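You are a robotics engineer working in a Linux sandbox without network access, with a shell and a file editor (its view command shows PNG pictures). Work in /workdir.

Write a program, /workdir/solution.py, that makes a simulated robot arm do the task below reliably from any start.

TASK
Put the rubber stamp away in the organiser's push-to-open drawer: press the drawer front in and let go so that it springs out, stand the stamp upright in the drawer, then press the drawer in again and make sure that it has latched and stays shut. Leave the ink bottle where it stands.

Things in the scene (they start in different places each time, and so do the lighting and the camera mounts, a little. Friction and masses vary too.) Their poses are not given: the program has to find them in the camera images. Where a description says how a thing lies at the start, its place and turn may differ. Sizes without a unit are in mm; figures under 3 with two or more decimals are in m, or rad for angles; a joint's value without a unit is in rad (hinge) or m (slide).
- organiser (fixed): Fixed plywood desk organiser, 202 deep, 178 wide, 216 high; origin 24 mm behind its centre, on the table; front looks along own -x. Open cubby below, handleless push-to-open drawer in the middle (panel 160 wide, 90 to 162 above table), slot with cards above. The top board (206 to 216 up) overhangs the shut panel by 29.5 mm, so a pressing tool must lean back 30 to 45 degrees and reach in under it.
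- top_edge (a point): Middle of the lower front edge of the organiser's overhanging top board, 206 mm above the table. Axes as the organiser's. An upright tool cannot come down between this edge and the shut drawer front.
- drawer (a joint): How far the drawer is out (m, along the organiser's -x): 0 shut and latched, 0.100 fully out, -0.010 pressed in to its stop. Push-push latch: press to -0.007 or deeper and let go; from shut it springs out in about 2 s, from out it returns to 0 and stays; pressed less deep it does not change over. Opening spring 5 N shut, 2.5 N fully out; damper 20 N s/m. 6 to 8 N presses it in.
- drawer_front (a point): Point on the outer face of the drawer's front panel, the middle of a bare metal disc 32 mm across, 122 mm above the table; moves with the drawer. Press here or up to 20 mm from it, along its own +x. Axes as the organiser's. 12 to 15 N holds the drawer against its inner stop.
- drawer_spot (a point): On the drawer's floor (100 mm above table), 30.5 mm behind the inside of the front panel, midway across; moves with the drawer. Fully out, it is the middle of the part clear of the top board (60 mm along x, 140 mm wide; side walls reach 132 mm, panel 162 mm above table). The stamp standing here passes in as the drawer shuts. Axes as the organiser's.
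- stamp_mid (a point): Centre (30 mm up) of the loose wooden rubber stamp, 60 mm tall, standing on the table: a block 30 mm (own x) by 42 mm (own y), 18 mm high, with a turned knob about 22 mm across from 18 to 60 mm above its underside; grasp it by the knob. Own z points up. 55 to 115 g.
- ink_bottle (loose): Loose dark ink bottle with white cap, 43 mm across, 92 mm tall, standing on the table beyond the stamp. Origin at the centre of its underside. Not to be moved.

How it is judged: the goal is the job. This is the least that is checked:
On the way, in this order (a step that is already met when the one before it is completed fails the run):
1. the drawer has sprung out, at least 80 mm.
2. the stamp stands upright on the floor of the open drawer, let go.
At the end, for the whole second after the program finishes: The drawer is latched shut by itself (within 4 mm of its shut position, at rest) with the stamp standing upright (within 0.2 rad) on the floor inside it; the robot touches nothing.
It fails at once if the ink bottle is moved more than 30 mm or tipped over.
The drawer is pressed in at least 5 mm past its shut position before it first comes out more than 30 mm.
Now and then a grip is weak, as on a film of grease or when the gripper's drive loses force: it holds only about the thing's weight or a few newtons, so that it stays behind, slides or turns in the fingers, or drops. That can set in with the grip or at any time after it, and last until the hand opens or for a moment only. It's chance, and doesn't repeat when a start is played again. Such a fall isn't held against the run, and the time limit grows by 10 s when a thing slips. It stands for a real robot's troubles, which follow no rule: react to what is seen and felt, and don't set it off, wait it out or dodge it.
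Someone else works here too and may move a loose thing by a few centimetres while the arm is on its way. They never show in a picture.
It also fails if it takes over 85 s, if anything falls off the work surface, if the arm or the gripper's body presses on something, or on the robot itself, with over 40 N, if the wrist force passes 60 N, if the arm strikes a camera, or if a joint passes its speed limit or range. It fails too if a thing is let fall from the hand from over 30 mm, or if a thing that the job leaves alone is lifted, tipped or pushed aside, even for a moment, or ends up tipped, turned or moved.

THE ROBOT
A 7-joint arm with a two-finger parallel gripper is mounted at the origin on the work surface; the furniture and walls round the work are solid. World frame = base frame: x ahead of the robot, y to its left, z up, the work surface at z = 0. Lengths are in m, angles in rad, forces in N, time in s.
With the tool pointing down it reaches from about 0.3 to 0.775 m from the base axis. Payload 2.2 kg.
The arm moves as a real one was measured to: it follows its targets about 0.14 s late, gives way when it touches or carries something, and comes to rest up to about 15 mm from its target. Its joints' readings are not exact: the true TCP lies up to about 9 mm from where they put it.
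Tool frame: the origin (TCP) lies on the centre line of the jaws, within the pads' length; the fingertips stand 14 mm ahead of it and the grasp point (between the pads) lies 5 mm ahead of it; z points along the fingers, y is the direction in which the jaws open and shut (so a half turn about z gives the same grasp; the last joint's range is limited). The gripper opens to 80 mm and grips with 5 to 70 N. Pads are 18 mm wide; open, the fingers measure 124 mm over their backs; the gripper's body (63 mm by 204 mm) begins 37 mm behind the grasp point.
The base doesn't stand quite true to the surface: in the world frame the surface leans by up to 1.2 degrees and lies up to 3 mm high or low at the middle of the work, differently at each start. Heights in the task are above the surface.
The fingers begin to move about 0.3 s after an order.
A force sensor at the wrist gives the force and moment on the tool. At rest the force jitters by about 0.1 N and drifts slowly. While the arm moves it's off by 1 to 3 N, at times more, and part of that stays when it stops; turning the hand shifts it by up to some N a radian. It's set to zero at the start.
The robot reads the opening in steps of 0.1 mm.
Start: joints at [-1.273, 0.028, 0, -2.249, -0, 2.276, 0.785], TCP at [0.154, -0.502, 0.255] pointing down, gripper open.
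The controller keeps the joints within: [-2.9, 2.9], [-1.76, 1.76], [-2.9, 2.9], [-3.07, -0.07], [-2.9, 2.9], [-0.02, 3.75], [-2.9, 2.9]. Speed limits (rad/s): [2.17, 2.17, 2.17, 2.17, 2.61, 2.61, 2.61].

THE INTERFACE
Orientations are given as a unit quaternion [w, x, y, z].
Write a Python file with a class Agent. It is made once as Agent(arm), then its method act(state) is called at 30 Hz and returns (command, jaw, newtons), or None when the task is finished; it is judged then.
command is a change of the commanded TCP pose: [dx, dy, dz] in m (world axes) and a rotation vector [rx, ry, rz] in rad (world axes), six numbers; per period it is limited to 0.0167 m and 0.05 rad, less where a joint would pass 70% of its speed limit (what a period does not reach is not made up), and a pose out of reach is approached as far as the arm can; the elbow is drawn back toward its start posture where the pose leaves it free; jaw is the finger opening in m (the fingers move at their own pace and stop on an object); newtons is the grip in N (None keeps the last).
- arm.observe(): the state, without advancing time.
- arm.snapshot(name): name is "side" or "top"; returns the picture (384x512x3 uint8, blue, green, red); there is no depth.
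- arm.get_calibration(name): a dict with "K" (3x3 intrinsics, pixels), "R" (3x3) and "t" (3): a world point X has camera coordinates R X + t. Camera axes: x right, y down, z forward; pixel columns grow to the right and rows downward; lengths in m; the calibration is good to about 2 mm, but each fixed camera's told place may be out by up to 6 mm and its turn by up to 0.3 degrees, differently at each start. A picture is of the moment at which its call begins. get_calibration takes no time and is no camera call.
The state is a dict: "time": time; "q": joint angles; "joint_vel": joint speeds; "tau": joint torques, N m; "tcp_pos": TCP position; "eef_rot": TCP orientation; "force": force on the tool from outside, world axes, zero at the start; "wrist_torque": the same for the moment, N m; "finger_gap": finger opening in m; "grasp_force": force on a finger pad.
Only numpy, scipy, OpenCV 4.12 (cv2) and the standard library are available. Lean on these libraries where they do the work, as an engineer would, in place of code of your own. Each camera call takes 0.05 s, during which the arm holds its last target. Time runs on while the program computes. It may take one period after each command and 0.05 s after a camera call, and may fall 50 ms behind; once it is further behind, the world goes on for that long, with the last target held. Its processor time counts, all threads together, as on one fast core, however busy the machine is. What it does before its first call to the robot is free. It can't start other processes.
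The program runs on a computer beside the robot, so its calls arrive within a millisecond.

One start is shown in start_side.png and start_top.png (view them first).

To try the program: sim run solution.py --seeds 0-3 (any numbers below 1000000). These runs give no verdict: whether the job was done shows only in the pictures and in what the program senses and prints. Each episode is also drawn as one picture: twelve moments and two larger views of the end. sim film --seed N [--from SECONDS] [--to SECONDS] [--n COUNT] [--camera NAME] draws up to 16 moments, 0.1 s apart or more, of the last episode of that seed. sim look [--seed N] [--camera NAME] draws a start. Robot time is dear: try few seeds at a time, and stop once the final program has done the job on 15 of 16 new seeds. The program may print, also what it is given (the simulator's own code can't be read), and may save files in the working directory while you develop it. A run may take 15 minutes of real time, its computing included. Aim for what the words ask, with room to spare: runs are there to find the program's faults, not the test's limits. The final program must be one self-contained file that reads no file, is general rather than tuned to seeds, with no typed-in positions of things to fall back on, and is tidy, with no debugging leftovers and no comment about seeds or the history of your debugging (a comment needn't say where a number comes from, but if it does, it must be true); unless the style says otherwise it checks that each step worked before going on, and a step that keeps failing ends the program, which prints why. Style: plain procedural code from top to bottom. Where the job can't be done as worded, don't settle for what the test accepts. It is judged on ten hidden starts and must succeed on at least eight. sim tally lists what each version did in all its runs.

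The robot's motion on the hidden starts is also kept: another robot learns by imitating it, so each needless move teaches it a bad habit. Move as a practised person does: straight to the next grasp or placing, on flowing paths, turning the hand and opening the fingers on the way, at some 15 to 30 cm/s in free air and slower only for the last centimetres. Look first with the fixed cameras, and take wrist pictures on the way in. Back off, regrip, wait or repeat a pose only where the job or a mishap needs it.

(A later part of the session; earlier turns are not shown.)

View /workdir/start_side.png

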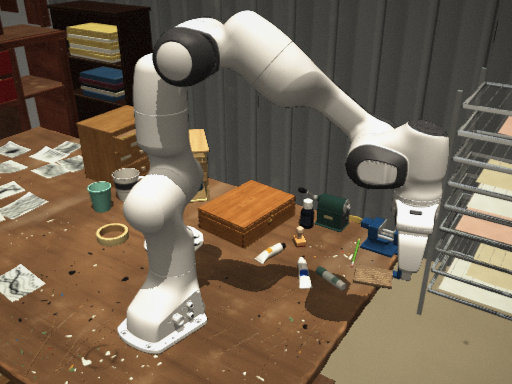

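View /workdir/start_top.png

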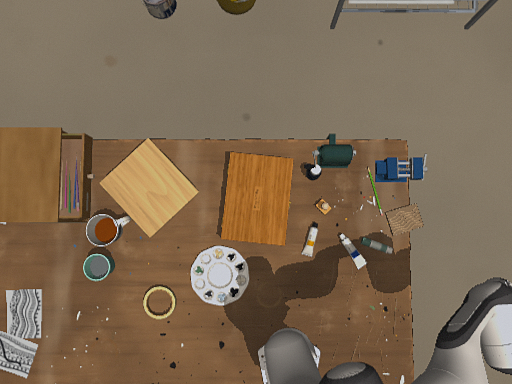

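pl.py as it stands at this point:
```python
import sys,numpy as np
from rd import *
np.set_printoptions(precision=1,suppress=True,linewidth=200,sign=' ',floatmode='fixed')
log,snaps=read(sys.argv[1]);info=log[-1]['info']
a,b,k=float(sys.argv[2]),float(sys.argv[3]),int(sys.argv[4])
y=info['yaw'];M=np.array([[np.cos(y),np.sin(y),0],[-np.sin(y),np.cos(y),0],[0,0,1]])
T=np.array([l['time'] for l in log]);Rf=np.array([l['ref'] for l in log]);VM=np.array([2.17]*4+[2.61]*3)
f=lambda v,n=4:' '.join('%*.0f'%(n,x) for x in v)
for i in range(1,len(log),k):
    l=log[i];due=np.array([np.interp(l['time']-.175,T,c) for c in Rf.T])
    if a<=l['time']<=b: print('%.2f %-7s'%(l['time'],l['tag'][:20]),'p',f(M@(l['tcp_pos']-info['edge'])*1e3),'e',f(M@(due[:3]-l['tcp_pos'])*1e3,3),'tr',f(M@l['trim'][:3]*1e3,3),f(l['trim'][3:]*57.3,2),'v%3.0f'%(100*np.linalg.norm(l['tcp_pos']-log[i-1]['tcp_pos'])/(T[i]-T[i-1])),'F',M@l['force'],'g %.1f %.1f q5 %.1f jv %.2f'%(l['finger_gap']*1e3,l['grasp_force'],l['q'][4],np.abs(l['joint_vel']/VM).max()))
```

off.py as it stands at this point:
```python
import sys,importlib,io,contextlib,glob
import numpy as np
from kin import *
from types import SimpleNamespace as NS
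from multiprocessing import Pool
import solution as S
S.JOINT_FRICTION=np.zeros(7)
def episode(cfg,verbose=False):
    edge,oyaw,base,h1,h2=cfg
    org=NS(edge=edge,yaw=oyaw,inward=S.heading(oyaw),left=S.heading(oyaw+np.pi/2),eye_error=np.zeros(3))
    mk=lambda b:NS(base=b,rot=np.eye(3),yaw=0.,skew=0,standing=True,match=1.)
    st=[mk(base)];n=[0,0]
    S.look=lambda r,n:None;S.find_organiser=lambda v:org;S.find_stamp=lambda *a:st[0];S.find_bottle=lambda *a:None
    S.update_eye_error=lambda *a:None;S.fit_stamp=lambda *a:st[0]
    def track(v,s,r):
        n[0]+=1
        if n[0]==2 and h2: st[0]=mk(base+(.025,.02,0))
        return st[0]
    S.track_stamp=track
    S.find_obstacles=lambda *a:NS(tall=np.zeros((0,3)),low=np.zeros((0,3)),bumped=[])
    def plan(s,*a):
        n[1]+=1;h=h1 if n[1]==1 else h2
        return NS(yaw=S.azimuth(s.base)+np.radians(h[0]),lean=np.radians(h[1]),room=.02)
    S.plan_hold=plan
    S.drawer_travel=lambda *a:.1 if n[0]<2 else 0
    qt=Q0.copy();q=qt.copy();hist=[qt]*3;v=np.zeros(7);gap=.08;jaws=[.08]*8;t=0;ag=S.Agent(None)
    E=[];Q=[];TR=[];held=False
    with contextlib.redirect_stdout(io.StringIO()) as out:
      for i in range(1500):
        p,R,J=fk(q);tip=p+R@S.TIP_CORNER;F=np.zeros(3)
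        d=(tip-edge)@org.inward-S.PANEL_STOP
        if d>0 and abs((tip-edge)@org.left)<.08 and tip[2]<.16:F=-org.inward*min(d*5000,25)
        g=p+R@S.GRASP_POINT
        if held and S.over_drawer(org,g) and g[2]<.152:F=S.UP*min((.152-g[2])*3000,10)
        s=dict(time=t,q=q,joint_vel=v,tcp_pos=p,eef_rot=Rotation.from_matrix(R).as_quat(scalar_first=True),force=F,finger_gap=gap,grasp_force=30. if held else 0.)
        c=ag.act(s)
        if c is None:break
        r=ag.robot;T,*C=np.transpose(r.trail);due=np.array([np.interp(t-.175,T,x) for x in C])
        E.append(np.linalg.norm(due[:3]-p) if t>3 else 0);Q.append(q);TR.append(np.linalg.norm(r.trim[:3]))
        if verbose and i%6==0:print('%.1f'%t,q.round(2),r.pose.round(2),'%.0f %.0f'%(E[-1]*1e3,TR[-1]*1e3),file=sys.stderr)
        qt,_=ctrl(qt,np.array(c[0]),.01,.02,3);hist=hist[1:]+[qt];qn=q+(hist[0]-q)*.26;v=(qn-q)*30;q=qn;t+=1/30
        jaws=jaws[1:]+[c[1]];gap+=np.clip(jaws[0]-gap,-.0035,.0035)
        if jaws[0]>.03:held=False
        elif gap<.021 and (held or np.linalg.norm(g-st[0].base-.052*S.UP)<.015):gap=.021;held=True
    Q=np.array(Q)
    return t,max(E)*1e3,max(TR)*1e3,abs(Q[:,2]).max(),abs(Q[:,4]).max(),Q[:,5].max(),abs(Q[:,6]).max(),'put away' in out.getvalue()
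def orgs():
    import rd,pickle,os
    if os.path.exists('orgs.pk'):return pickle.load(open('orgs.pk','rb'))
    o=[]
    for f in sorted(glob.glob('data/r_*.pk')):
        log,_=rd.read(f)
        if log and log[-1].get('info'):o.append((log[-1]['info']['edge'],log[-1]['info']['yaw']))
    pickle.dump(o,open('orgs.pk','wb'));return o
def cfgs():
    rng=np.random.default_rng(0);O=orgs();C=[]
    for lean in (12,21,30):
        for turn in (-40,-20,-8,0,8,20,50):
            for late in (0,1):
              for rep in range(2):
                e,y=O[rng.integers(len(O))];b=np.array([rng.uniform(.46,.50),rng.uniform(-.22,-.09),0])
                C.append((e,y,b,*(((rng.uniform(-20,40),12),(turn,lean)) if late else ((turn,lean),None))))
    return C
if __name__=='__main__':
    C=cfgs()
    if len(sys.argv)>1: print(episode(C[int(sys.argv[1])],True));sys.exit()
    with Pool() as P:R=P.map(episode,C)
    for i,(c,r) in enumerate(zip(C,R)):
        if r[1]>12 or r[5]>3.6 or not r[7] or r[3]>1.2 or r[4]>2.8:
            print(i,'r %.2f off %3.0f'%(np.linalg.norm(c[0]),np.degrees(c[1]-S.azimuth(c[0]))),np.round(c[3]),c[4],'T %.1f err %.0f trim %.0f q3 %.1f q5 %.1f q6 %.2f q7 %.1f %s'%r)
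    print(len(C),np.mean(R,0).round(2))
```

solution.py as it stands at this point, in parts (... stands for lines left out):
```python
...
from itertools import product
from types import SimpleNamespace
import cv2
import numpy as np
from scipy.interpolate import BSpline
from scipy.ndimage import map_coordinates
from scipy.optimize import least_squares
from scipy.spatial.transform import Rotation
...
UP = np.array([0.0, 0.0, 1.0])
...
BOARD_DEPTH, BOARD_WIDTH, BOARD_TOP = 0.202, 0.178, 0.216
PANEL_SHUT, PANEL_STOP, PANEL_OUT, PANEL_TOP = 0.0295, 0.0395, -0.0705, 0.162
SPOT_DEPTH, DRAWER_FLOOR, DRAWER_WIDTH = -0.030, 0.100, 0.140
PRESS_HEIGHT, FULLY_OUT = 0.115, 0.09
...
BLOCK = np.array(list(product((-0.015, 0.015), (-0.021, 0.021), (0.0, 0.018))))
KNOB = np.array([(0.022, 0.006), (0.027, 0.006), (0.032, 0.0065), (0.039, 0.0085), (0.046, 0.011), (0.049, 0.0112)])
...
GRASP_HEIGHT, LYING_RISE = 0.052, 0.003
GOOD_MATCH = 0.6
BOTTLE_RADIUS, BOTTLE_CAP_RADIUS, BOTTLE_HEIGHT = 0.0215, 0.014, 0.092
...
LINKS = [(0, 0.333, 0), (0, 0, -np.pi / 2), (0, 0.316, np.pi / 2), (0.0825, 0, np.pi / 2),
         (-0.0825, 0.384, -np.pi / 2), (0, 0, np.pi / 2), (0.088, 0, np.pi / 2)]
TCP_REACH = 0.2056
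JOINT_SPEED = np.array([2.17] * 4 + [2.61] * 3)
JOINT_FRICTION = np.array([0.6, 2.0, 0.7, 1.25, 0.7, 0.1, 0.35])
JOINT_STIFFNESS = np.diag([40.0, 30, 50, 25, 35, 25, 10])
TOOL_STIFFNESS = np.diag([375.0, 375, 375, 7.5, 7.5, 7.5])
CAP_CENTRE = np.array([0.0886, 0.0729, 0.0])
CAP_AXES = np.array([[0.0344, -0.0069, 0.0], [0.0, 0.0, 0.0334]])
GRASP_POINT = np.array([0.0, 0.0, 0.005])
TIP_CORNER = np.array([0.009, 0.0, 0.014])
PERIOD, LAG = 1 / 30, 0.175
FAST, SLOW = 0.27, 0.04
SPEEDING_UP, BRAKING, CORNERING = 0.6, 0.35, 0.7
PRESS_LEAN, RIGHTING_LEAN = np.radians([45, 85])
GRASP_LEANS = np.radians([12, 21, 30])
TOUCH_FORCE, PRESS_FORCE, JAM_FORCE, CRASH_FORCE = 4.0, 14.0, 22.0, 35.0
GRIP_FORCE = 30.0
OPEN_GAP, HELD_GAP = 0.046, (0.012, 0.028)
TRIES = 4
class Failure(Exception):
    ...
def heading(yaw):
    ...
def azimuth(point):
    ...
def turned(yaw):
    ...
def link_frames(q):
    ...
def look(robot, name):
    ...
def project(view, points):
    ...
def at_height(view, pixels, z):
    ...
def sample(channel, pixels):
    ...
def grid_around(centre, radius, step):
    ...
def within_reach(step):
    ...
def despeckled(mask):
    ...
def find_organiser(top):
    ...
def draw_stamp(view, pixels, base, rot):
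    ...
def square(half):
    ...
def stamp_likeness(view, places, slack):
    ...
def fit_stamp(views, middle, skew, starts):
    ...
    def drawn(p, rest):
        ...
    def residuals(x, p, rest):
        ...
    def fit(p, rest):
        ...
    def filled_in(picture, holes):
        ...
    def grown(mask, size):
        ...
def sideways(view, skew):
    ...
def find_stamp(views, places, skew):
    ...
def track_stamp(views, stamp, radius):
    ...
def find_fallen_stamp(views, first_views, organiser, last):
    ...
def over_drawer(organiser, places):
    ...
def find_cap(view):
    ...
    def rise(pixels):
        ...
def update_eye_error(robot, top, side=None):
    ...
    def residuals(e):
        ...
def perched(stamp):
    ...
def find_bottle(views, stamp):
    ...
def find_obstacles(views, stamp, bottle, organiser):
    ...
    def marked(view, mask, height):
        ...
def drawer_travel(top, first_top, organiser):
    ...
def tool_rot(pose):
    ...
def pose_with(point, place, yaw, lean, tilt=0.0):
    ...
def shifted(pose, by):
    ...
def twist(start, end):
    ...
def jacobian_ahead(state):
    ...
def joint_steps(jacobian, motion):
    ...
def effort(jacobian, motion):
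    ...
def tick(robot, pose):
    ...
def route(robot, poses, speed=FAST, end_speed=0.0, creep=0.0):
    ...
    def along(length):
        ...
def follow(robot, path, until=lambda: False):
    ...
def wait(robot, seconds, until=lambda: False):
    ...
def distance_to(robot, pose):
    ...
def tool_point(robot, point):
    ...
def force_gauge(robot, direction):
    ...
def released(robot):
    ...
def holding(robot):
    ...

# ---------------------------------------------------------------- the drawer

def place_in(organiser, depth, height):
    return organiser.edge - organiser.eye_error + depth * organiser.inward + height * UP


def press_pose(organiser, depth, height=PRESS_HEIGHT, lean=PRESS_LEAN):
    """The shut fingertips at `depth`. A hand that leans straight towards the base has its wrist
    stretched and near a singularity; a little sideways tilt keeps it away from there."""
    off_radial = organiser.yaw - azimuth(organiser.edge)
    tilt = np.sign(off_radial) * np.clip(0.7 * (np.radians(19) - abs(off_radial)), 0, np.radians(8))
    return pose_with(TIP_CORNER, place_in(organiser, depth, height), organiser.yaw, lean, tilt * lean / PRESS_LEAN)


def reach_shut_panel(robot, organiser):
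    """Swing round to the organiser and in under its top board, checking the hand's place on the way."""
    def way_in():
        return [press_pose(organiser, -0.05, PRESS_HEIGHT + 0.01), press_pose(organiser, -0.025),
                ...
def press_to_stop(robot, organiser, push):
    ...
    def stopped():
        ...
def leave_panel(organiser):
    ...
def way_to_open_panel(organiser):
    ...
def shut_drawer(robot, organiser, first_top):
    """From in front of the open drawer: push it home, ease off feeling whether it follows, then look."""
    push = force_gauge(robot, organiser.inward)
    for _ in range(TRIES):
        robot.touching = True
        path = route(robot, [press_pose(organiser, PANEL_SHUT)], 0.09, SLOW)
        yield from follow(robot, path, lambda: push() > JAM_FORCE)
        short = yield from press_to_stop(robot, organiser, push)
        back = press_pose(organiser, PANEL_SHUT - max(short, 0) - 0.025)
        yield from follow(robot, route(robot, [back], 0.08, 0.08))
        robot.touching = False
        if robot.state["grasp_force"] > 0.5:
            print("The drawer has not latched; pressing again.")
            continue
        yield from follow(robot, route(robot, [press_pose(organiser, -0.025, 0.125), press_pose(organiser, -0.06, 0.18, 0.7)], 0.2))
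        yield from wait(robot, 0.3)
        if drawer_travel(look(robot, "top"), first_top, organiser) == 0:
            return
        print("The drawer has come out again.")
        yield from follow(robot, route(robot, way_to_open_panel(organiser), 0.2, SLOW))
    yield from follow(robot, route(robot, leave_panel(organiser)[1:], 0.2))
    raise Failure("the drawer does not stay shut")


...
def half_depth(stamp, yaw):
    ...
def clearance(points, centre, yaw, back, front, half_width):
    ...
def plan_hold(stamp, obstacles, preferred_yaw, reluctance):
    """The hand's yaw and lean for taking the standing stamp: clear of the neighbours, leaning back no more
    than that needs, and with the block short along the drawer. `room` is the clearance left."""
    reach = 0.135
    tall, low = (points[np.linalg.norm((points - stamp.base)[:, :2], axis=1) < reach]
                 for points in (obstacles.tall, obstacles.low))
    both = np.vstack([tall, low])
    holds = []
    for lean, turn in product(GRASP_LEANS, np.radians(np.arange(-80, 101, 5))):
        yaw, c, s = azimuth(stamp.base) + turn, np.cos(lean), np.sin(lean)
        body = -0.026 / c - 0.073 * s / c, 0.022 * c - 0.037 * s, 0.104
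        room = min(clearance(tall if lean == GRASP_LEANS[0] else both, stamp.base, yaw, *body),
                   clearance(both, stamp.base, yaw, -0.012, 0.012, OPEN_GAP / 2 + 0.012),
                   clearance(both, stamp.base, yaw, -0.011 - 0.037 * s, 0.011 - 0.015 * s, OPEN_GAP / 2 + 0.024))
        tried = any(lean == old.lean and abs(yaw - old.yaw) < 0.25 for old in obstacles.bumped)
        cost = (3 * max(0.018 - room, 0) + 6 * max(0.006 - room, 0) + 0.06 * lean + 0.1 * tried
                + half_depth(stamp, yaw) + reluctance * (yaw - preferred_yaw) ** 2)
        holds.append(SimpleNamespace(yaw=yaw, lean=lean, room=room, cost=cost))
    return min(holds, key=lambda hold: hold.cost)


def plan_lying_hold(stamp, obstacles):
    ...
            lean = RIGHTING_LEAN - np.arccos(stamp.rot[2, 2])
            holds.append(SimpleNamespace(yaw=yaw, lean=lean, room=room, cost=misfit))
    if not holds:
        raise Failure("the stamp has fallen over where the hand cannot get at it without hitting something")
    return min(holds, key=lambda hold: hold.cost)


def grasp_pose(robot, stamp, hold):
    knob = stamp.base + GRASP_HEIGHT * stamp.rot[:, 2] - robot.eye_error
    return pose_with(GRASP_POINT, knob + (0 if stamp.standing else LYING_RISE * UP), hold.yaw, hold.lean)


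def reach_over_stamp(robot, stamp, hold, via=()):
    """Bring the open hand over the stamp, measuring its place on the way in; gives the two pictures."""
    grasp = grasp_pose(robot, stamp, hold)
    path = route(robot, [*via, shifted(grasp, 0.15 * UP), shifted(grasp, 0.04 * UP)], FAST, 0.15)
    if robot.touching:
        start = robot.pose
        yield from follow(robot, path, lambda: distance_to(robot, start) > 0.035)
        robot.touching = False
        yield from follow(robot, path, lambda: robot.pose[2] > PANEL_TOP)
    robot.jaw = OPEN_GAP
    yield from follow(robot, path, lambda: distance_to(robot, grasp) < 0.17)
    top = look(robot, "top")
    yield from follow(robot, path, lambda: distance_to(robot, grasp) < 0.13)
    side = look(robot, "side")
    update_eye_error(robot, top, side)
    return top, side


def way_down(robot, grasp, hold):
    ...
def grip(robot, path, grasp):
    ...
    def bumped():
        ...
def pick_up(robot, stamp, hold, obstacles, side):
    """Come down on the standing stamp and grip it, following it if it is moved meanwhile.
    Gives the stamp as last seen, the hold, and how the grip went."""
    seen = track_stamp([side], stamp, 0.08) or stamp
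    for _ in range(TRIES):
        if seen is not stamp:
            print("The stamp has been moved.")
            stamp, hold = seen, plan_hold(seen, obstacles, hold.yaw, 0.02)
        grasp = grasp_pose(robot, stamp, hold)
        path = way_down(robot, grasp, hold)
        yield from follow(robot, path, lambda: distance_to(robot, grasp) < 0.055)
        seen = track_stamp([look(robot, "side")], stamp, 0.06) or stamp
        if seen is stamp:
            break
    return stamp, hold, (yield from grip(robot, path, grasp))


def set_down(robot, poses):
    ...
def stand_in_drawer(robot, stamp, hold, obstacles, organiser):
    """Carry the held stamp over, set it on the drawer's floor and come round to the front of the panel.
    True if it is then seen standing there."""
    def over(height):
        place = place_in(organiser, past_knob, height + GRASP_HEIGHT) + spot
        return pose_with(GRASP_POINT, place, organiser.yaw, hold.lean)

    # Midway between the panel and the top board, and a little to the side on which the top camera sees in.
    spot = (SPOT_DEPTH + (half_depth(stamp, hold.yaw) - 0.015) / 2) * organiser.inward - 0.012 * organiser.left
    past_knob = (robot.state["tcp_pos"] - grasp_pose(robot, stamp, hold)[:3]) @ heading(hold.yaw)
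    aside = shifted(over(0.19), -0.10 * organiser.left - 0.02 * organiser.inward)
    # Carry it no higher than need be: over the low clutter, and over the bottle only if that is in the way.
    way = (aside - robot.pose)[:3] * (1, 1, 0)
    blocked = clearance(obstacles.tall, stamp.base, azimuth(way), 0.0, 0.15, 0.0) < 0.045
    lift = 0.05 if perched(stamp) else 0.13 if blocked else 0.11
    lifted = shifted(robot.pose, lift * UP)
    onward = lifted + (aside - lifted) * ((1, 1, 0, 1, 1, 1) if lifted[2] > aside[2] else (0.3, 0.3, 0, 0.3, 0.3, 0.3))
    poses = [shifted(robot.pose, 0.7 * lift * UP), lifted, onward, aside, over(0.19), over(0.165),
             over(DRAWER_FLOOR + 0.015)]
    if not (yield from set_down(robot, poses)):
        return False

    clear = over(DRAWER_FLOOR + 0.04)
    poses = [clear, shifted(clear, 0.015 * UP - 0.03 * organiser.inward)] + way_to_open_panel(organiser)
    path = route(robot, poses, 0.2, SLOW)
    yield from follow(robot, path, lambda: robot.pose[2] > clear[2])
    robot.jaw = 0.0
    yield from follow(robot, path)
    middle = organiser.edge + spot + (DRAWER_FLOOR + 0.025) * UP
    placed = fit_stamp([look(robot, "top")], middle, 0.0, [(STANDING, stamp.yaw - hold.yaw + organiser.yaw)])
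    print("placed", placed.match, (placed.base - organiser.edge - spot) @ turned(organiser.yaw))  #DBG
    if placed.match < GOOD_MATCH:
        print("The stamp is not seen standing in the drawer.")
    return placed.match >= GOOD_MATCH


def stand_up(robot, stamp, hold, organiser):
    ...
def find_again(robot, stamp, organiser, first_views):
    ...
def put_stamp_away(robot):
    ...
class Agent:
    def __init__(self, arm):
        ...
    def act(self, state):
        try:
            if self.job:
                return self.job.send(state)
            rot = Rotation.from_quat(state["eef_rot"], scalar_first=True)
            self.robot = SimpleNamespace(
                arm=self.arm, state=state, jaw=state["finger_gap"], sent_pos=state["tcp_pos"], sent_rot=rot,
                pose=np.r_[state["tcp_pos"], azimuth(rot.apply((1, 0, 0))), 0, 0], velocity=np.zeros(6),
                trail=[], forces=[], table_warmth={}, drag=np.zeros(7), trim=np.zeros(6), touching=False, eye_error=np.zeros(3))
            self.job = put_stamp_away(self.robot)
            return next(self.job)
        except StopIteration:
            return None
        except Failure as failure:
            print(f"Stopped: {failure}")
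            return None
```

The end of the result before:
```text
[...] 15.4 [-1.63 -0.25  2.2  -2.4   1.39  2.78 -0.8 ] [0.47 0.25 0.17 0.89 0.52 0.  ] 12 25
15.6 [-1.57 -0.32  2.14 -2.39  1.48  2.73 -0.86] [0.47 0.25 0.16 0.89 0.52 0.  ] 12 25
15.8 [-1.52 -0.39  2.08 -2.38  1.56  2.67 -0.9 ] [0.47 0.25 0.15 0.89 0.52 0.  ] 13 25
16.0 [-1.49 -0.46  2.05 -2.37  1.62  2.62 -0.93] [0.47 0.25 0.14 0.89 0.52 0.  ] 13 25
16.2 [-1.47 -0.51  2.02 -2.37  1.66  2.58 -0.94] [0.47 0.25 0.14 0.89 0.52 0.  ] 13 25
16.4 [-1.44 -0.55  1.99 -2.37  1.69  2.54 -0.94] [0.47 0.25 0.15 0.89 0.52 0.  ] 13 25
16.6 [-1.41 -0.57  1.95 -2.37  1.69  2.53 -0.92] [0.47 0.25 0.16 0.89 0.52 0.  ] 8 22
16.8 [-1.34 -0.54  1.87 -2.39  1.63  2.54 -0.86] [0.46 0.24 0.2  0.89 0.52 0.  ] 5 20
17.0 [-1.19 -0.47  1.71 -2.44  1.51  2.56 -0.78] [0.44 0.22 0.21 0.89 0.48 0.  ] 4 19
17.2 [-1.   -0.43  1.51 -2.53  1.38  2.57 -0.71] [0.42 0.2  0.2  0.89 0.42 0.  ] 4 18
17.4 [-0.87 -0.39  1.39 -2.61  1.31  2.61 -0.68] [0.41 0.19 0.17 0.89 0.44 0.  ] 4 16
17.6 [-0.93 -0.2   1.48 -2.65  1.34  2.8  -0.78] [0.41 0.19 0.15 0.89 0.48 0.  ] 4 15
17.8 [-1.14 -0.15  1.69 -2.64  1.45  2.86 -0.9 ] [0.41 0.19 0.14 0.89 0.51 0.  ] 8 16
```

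```bash
cd /workdir && cp solution.py v2.py && python3 - <<'E'
s=open('solution.py').read()
s=s.replace('''def press_pose(organiser, depth, height=PRESS_HEIGHT, lean=PRESS_LEAN):
    """The shut fingertips at `depth`. A hand that leans straight towards the base has its wrist
    stretched and near a singularity; a little sideways tilt keeps it away from there."""
    off_radial = organiser.yaw - azimuth(organiser.edge)
    tilt = np.sign(off_radial) * np.clip(0.7 * (np.radians(19) - abs(off_radial)), 0, np.radians(8))
    return pose_with(TIP_CORNER, place_in(organiser, depth, height), organiser.yaw, lean, tilt * lean / PRESS_LEAN)
''','''def wrist_tilt(organiser):
    """A hand that leans straight towards the base has its wrist stretched and near a singularity;
    a little sideways tilt keeps it away from there."""
    off_radial = organiser.yaw - azimuth(organiser.edge)
    return np.sign(off_radial) * np.clip(0.7 * (np.radians(TA) - abs(off_radial)), 0, np.radians(TB))


def press_pose(organiser, depth, height=PRESS_HEIGHT, lean=PRESS_LEAN):
    """The shut fingertips at `depth`."""
    return pose_with(TIP_CORNER, place_in(organiser, depth, height), organiser.yaw, lean, wrist_tilt(organiser))
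''')
s=s.replace("TRIES = 4\n","TRIES = 4\nimport os\nTA,TB,TC=eval(os.environ.get('T','22,9,.15'))\n")
s=s.replace('''def grasp_pose(robot, stamp, hold):
    knob = stamp.base + GRASP_HEIGHT * stamp.rot[:, 2] - robot.eye_error
    return pose_with(GRASP_POINT, knob + (0 if stamp.standing else LYING_RISE * UP), hold.yaw, hold.lean)
''','''def grasp_pose(robot, stamp, hold):
    knob = stamp.base + GRASP_HEIGHT * stamp.rot[:, 2] - robot.eye_error
    return pose_with(GRASP_POINT, knob + (0 if stamp.standing else LYING_RISE * UP), hold.yaw, hold.lean)


def straightened(pose):
    """The pose with no more lean than the hand can be turned about with, clear of the wrist's singularity."""
    return np.r_[pose[:4], min(pose[4], GRASP_LEANS[0]), pose[5]]
''')
s=s.replace('''    grasp = grasp_pose(robot, stamp, hold)
    path = route(robot, [*via,''','''    grasp = straightened(grasp_pose(robot, stamp, hold))
    path = route(robot, [*via,''')
s=s.replace('''    aside = shifted(over(0.19), -0.10 * organiser.left - 0.02 * organiser.inward)''','''    aside = straightened(shifted(over(0.19), -0.10 * organiser.left - 0.02 * organiser.inward))
    above = over(0.19)
    above[5] = wrist_tilt(organiser) * (hold.lean - GRASP_LEANS[0]) / TC''')
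s=s.replace("    lifted = shifted(robot.pose, lift * UP)\n","    lifted = straightened(shifted(robot.pose, lift * UP))\n")
s=s.replace("onward, aside, over(0.19), over(0.165),","onward, aside, above, over(0.165),")
open('solution.py','w').write(s)
E
export OMP_NUM_THREADS=1; for T in 22,9,.15 25,11,.2; do T=$T python3 off.py; done
```

```text
58 r 0.49 off   6 [20. 12.] (-40, 30) T 21.6 err 22 trim 28 q3 2.0 q5 2.5 q6 3.75 q7 1.8 True
67 r 0.50 off  19 [-8. 12.] (-8, 30) T 19.5 err 8 trim 5 q3 0.8 q5 2.4 q6 3.64 q7 1.9 True
68 r 0.55 off  19 [ 0 30] None T 18.7 err 6 trim 5 q3 0.4 q5 2.3 q6 3.65 q7 1.8 True
69 r 0.55 off   9 [ 0 30] None T 19.0 err 6 trim 5 q3 0.4 q5 2.4 q6 3.66 q7 1.8 True
70 r 0.55 off   9 [-16.  12.] (0, 30) T 19.3 err 9 trim 5 q3 0.9 q5 2.4 q6 3.63 q7 1.8 True
72 r 0.54 off  24 [ 8 30] None T 18.9 err 6 trim 5 q3 0.9 q5 2.3 q6 3.67 q7 1.9 True
73 r 0.55 off  11 [ 8 30] None T 19.2 err 7 trim 5 q3 0.8 q5 2.3 q6 3.64 q7 1.8 True
84 [19.25  6.2   5.55  0.48  2.36  3.24  1.92  1.  ]
58 r 0.49 off   6 [20. 12.] (-40, 30) T 21.3 err 13 trim 16 q3 2.0 q5 2.4 q6 3.75 q7 1.8 True
67 r 0.50 off  19 [-8. 12.] (-8, 30) T 19.3 err 8 trim 5 q3 0.8 q5 2.3 q6 3.63 q7 1.8 True
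68 r 0.55 off  19 [ 0 30] None T 18.6 err 6 trim 5 q3 0.4 q5 2.2 q6 3.65 q7 1.8 True
69 r 0.55 off   9 [ 0 30] None T 18.9 err 6 trim 5 q3 0.4 q5 2.3 q6 3.66 q7 1.7 True
70 r 0.55 off   9 [-16.  12.] (0, 30) T 19.3 err 8 trim 5 q3 0.9 q5 2.3 q6 3.62 q7 1.7 True
72 r 0.54 off  24 [ 8 30] None T 18.8 err 6 trim 5 q3 0.9 q5 2.2 q6 3.67 q7 1.8 True
73 r 0.55 off  11 [ 8 30] None T 19.1 err 7 trim 5 q3 0.8 q5 2.2 q6 3.64 q7 1.7 True
84 [19.11  5.96  5.4   0.47  2.28  3.23  1.86  1.  ]
```

```bash
cd /workdir && python3 - <<'E'
s=open('solution.py').read()
s=s.replace('''    above = over(0.19)
    above[5] = wrist_tilt(organiser) * (hold.lean - GRASP_LEANS[0]) / TC''','''    above = np.r_[over(0.19)[:5], wrist_tilt(organiser) if hold.lean > GRASP_LEANS[0] else 0.0]''')
s=s.replace("0.06 * lean","0.08 * lean")
open('solution.py','w').write(s)
s=open('off.py').read()
s=s.replace("default_rng(0)","default_rng(1)").replace("range(2):\n","range(5):\n").replace("r[5]>3.6","r[5]>3.7")
s=s.replace("b=np.array([rng.uniform(.46,.50),","b=np.array([rng.uniform(.40 if lean==12 else .46,.50),")
open('off.py','w').write(s)
E
export OMP_NUM_THREADS=1; for T in 24,9,.15 26,10,.2; do T=$T python3 off.py; done
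```

```text
178 r 0.49 off   6 [38. 12.] (0, 30) T 21.5 err 22 trim 28 q3 2.1 q5 2.5 q6 3.75 q7 1.8 True
210 [19.27  6.08  5.41  0.46  2.32  3.24  1.89  1.  ]
178 r 0.49 off   6 [38. 12.] (0, 30) T 21.4 err 17 trim 21 q3 2.1 q5 2.5 q6 3.75 q7 1.8 True
210 [19.18  5.99  5.38  0.45  2.27  3.24  1.86  1.  ]
```

```bash
cd /workdir && python3 - <<'E'
s=open('solution.py').read()
s=s.replace("import os\nTA,TB,TC=eval(os.environ.get('T','22,9,.15'))\n","")
s=s.replace("np.radians(TA)","np.radians(25)").replace("np.radians(TB)","np.radians(9)")
s=s.replace('''        yield from follow(robot, route(robot, [press_pose(organiser, -0.025, 0.125), press_pose(organiser, -0.06, 0.18, 0.7)], 0.2))
''','''        away = [press_pose(organiser, -0.025, 0.125), press_pose(organiser, -0.06, 0.18, 0.7)]
        yield from follow(robot, route(robot, away, 0.2))
''')
s=s.replace('''                trail=[], forces=[], table_warmth={}, drag=np.zeros(7), trim=np.zeros(6), touching=False, eye_error=np.zeros(3))''','''                trail=[], forces=[], drag=np.zeros(7), trim=np.zeros(6), touching=False,
                table_warmth={}, eye_error=np.zeros(3))''')
s=s.replace('''    """The pose with no more lean than the hand can be turned about with, clear of the wrist's singularity."""''','''    """The pose with no more than the usual lean, at which the hand can turn without nearing the singularity."""''')
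open('solution.py','w').write(s)
E
awk 'length>120 && !/#DBG/{print FILENAME": "FNR}' solution.py; python3 -m pyflakes solution.py 2>&1 | head; cat hack.py hack2.py
OMP_NUM_THREADS=1 python3 off.py; cat solution.py wrap.py > dev.py && sim run dev.py --seeds 18 && python3 pl.py 174773 7 24.5 8
```

```text

# development only: open the fingers once during the carry to imitate a slip
_Agent2=Agent
class Agent(_Agent2):
    t0=None
    def act(s,state):
        c=_Agent2.act(s,state)
        if c is None: return c
        if s.t0 is None and state['grasp_force']>20 and state['finger_gap']>.015: s.t0=state['time']
        if s.t0 and DROP<=state['time']-s.t0<DROP+.15: return c[0],.036,c[2]
        return c

# development only: topple the stamp once instead of carrying it to the drawer
_sid=stand_in_drawer
def stand_in_drawer(robot, stamp, hold, obstacles, organiser):
    if hasattr(robot,'toppled'): return (yield from _sid(robot, stamp, hold, obstacles, organiser))
    robot.toppled=True
    p=pose_with(GRASP_POINT,np.array(WHERE),YAW,LEAN)
    yield from follow(robot,route(robot,[shifted(robot.pose,.14*UP),shifted(robot.pose,.18*UP),shifted(p,.1*UP),p]))
    robot.jaw=.06
    yield from wait(robot,.8)
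    yield from follow(robot,route(robot,[shifted(p,.05*UP)]))
    return False
178 r 0.49 off   6 [38. 12.] (0, 30) T 21.5 err 22 trim 28 q3 2.1 q5 2.5 q6 3.75 q7 1.8 True
210 [19.24  6.06  5.41  0.46  2.3   3.24  1.88  1.  ]
seed 18: ran (22.51 s, 0.21 s of it while the program computed)
  peaks (forces smoothed over 0.04 s; joint_speed as a share of its limit): {'wrist_N': 19.81, 'joint_speed': 0.67}; upsets: ['stamp was moved 35 mm at 8.1 s']
  printed:
    log /workdir/data/r_174773.pk
    short -0.0002326029659794224 travel 0.0975 [ 0.5337 -0.1721  0.0019] [0.0023 0.002  0.0033]
    The stamp has been moved.
    held [ 0.5169 -0.1172  0.0019] yaw -0.31 lean 0.52 room 0.002 half 0.019 0.021033000000000003 [ 0.0012  0.0006 -0.0015]
    placed 0.8501905665550221 [ 0.0041 -0.0043  0.1   ]
    The stamp is put away and the drawer has latched.
seed 18 drawn, picture: /workdir/pics/film_40_18.png
1 run
7.10 reach_over_stamp/fol p  -96  -70  205 e  -1  -1   0 tr  -1   3   2  1 -0  0 v 15 F [ 0.6 -0.9 -1.4] g 45.1 0.0 q5 1.3 jv 0.56
7.37 reach_over_stamp/fol p -116 -112  211 e   0  -2  -2 tr  -2   2   2  0 -0  0 v 20 F [ 0.8 -1.3 -1.3] g 46.0 0.0 q5 1.0 jv 0.54
7.63 reach_over_stamp/fol p -142 -169  212 e   2  -1  -1 tr  -1   2   1  0 -0 -0 v 25 F [ 1.4 -1.0  0.9] g 46.0 0.0 q5 0.7 jv 0.46
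7.90 reach_over_stamp/fol p -165 -228  205 e   0  -0   1 tr  -1   1   1  0 -0 -0 v 24 F [ 0.5 -2.0 -0.4] g 46.0 0.0 q5 0.4 jv 0.31
8.22 pick_up/follow p -189 -290  190 e  -2  -4   0 tr  -1  -0   1  0 -0 -0 v 22 F [-0.7 -1.0 -0.7] g 46.0 0.0 q5 0.2 jv 0.31
8.59 pick_up/follow p -206 -348  162 e   1   3   0 tr  -1  -1   0  0 -0 -0 v 14 F [-0.1 -1.9 -0.3] g 46.0 0.0 q5 0.1 jv 0.24
8.86 pick_up/follow p -200 -370  142 e   2   3   3 tr  -1   1   1  0 -0 -0 v 10 F [-0.1 -1.6 -0.7] g 46.0 0.0 q5 -0.0 jv 0.37
9.12 pick_up/grip/follow p -185 -373  120 e  -1  -4   2 tr  -0   1   3 -0 -0 -0 v 12 F [ 0.2 -0.4  0.1] g 46.0 0.0 q5 -0.0 jv 0.21
9.44 pick_up/grip/follow p -184 -378   96 e  -2   0   4 tr  -1  -0   5 -0 -0 -0 v  4 F [-1.0 -1.2 -0.6] g 46.0 0.0 q5 -0.0 jv 0.06
9.71 pick_up/grip/follow p -185 -378   89 e  -1   0   0 tr  -2   0   6 -0 -0 -0 v  3 F [-0.4 -1.6 -0.0] g 46.0 0.0 q5 -0.0 jv 0.04
9.97 pick_up/grip/follow p -185 -378   78 e  -0  -0  -0 tr  -2   0   6 -0 -1 -0 v  5 F [ 0.1 -1.2  0.1] g 46.0 0.0 q5 -0.0 jv 0.07
10.24 pick_up/grip/follow p -186 -378   66 e  -0  -0   1 tr  -2  -0   6 -0 -1 -0 v  4 F [-0.1 -1.2 -0.2] g 46.0 0.0 q5 -0.0 jv 0.06
10.51 pick_up/grip/wait p -186 -378   56 e  -0  -0  -0 tr  -2  -0   6 -0 -1 -0 v  3 F [-0.2 -1.4 -0.3] g 46.0 0.0 q5 -0.0 jv 0.05
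10.78 pick_up/grip/wait p -185 -379   53 e  -1   1   2 tr  -2   0   7 -0 -1 -1 v  0 F [-0.1 -1.2 -0.1] g 26.9 0.0 q5 -0.0 jv 0.00
11.04 stand_in_drawer/set_ p -184 -379   55 e  -1   1   1 tr  -3   0   7 -0 -1 -1 v  3 F [ 0.2 -1.5 -2.3] g 20.7 30.0 q5 -0.0 jv 0.06
11.31 stand_in_drawer/set_ p -188 -382   88 e   2   4   2 tr  -3   2   8  0 -0 -1 v 19 F [-0.8 -0.9 -1.9] g 20.7 30.0 q5 0.0 jv 0.33
11.57 stand_in_drawer/set_ p -183 -377  154 e  -2   2  -2 tr  -3   4   9  0 -1 -0 v 25 F [ 1.1 -1.4  0.9] g 20.7 30.0 q5 0.0 jv 0.57
11.84 stand_in_drawer/set_ p -176 -351  189 e   2  -5  -9 tr  -3   2   5  0 -1 -0 v 14 F [-2.2 -0.6 -0.7] g 20.7 30.0 q5 0.0 jv 0.22
12.11 stand_in_drawer/set_ p -148 -303  189 e  -1  -1   1 tr  -2   2   3  0 -0 -0 v 24 F [ 0.2 -1.6 -1.8] g 20.7 30.0 q5 0.0 jv 0.13
12.38 stand_in_drawer/set_ p -122 -250  201 e  -1  -1   1 tr  -3   1   4  0 -0 -0 v 22 F [-0.7 -1.0 -2.3] g 20.7 30.0 q5 0.0 jv 0.17
12.64 stand_in_drawer/set_ p  -98 -197  219 e   1  -1  -2 tr  -3   0   4  0 -0 -0 v 23 F [-0.8 -1.3 -1.0] g 20.7 30.0 q5 0.1 jv 0.16
12.91 stand_in_drawer/set_ p  -73 -141  233 e   1  -1  -0 tr  -2  -0   3  0  0 -0 v 24 F [-0.2 -2.0 -1.6] g 20.7 30.0 q5 0.2 jv 0.19
13.18 stand_in_drawer/set_ p  -50  -82  244 e   0  -1  -1 tr  -2  -1   3 -0  0  0 v 24 F [ 0.8 -2.1 -1.2] g 20.7 30.0 q5 0.3 jv 0.33
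13.44 stand_in_drawer/set_ p  -39  -32  242 e   1   0   0 tr  -2  -1   3 -0  0  0 v 15 F [ 1.0 -1.1 -1.4] g 20.7 30.0 q5 0.6 jv 0.34
13.71 stand_in_drawer/set_ p  -37  -11  215 e   4  -1  -1 tr  -0  -1   3 -0 -0  0 v 15 F [-0.8 -0.6 -1.1] g 20.7 30.0 q5 0.9 jv 0.52
13.97 stand_in_drawer/set_ p  -36  -12  188 e   3   1   5 tr   2  -1   4 -0 -0  0 v  7 F [ 0.5 -1.4 -1.5] g 20.7 30.0 q5 1.3 jv 0.64
14.24 stand_in_drawer/set_ p  -32  -13  175 e  -1   2  -0 tr   2  -1   5  0 -0  0 v  5 F [-0.1 -2.1 -1.5] g 20.7 30.0 q5 1.6 jv 0.29
14.51 stand_in_drawer/set_ p  -32  -12  163 e  -1   1   2 tr   2  -1   5  0 -0  0 v  4 F [ 0.0 -1.4 -0.8] g 20.7 30.0 q5 1.8 jv 0.23
14.78 stand_in_drawer/set_ p  -31  -14  152 e  -2   3   2 tr   2  -1   5  0 -0  0 v  4 F [-3.4  1.6  8.9] g 20.7 30.0 q5 2.0 jv 0.19
15.04 stand_in_drawer/set_ p  -28  -14  152 e  -5   3  -5 tr   2  -1   5  0 -0  0 v  0 F [-1.9 -0.9  3.0] g 20.7 30.0 q5 2.0 jv 0.06
15.31 stand_in_drawer/foll p  -29  -14  149 e  -4   3  -1 tr   2  -0   5  0 -0  0 v  2 F [ 0.6 -1.9 -0.3] g 39.7 0.0 q5 2.0 jv 0.05
15.57 stand_in_drawer/foll p  -28  -17  156 e  -5   6   1 tr  -1   2   5  1 -0  0 v  8 F [ 0.8 -2.3 -1.6] g 46.0 0.0 q5 1.9 jv 0.56
15.84 stand_in_drawer/foll p  -33  -10  188 e  -5  -1  -2 tr  -4   4   5  1 -0  0 v 12 F [ 0.5 -1.2  0.1] g 46.0 0.0 q5 1.4 jv 0.59
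16.11 stand_in_drawer/foll p  -50   -7  203 e   1  -3  -2 tr  -4   2   4  0 -0  0 v  8 F [ 1.0 -1.2 -0.1] g 46.0 0.0 q5 1.0 jv 0.52
16.38 stand_in_drawer/foll p  -84   -7  207 e  -2  -0   2 tr  -4   0   4  0 -0  0 v 17 F [ 0.2 -2.6  0.4] g 33.6 0.0 q5 0.8 jv 0.27
16.64 stand_in_drawer/foll p -120   -5  188 e   5   2  -5 tr  -3   2   3 -0 -0  0 v 13 F [-0.6 -2.2  0.2] g 7.0 0.0 q5 1.0 jv 0.60
16.91 stand_in_drawer/foll p -124    2  162 e   5  -3  -0 tr   0   1   1 -0 -0  0 v  8 F [ 0.1 -0.6 -1.0] g 0.5 0.0 q5 1.5 jv 0.60
17.18 stand_in_drawer/foll p -120    1  144 e   0  -2   1 tr   1   0   2 -0 -0  0 v  8 F [ 0.0 -1.5 -0.4] g 0.5 0.0 q5 1.8 jv 0.52
17.49 shut_drawer/follow p -110   -4  123 e   1   2  -0 tr   1  -1   2 -0 -0  0 v  8 F [ 0.8 -1.9 -1.4] g 0.5 0.0 q5 2.1 jv 0.13
17.76 shut_drawer/follow p  -90   -4  121 e  -2   3   1 tr   1  -1   2 -0 -0  0 v  9 F [-1.2 -0.4 -0.0] g 0.5 1.8 q5 2.2 jv 0.10
18.02 shut_drawer/follow p  -73   -4  120 e   4   3   1 tr   1  -1   2 -0 -0  0 v  7 F [-4.3 -2.4  1.4] g 0.5 2.3 q5 2.3 jv 0.09
18.29 shut_drawer/follow p  -52   -4  120 e   6   3   1 tr   1  -1   2 -0 -0  0 v  8 F [-6.0 -3.0  2.8] g 0.5 2.7 q5 2.3 jv 0.09
18.56 shut_drawer/follow p  -30   -4  120 e   7   2   0 tr   1  -1   2 -0 -0  0 v  8 F [-6.5 -2.0  2.9] g 0.5 3.2 q5 2.4 jv 0.08
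18.82 shut_drawer/follow p   -9   -3  119 e   8   2  -0 tr   1  -1   2 -0 -0  0 v  8 F [-7.2 -1.8  4.1] g 0.5 3.7 q5 2.4 jv 0.08
19.09 shut_drawer/press_to p    6   -3  119 e   7   2  -0 tr   1  -1   2 -0 -0  0 v  5 F [-6.4 -0.5  3.4] g 0.5 3.7 q5 2.4 jv 0.06
19.36 shut_drawer/press_to p   19   -3  119 e   6   2  -0 tr   1  -1   2 -0 -0  0 v  5 F [-6.2 -0.1  3.0] g 0.5 3.4 q5 2.4 jv 0.06
19.62 shut_drawer/follow p   20   -3  119 e  13   2  -0 tr   1  -1   2 -0 -0  0 v  1 F [-9.3  0.2  6.3] g 0.5 4.8 q5 2.4 jv 0.01
19.89 shut_drawer/follow p   12   -3  119 e   3   2  -0 tr   1  -1   2 -0 -0  0 v  6 F [-3.1 -0.4  2.4] g 0.5 1.8 q5 2.4 jv 0.10
20.16 shut_drawer/follow p   -7   -5  118 e   0   4   0 tr   1  -0   2  0 -0  0 v  7 F [ 0.5 -2.1  0.1] g 0.5 0.0 q5 2.4 jv 0.10
20.43 shut_drawer/follow p  -32   -3  126 e  -2   1   4 tr   1   1   3  0 -0  0 v 14 F [ 0.8 -1.1 -1.3] g 0.5 0.0 q5 2.4 jv 0.23
20.69 shut_drawer/follow p  -62    0  165 e  -4  -1   0 tr  -1   1   5  1 -1  0 v 19 F [ 0.9 -0.8  0.0] g 0.5 0.0 q5 2.3 jv 0.34
20.96 shut_drawer/wait p  -81    0  190 e   2  -1  -5 tr  -2   0   3  1 -0  0 v  5 F [-0.3 -1.1  0.5] g 0.5 0.0 q5 2.2 jv 0.09
```

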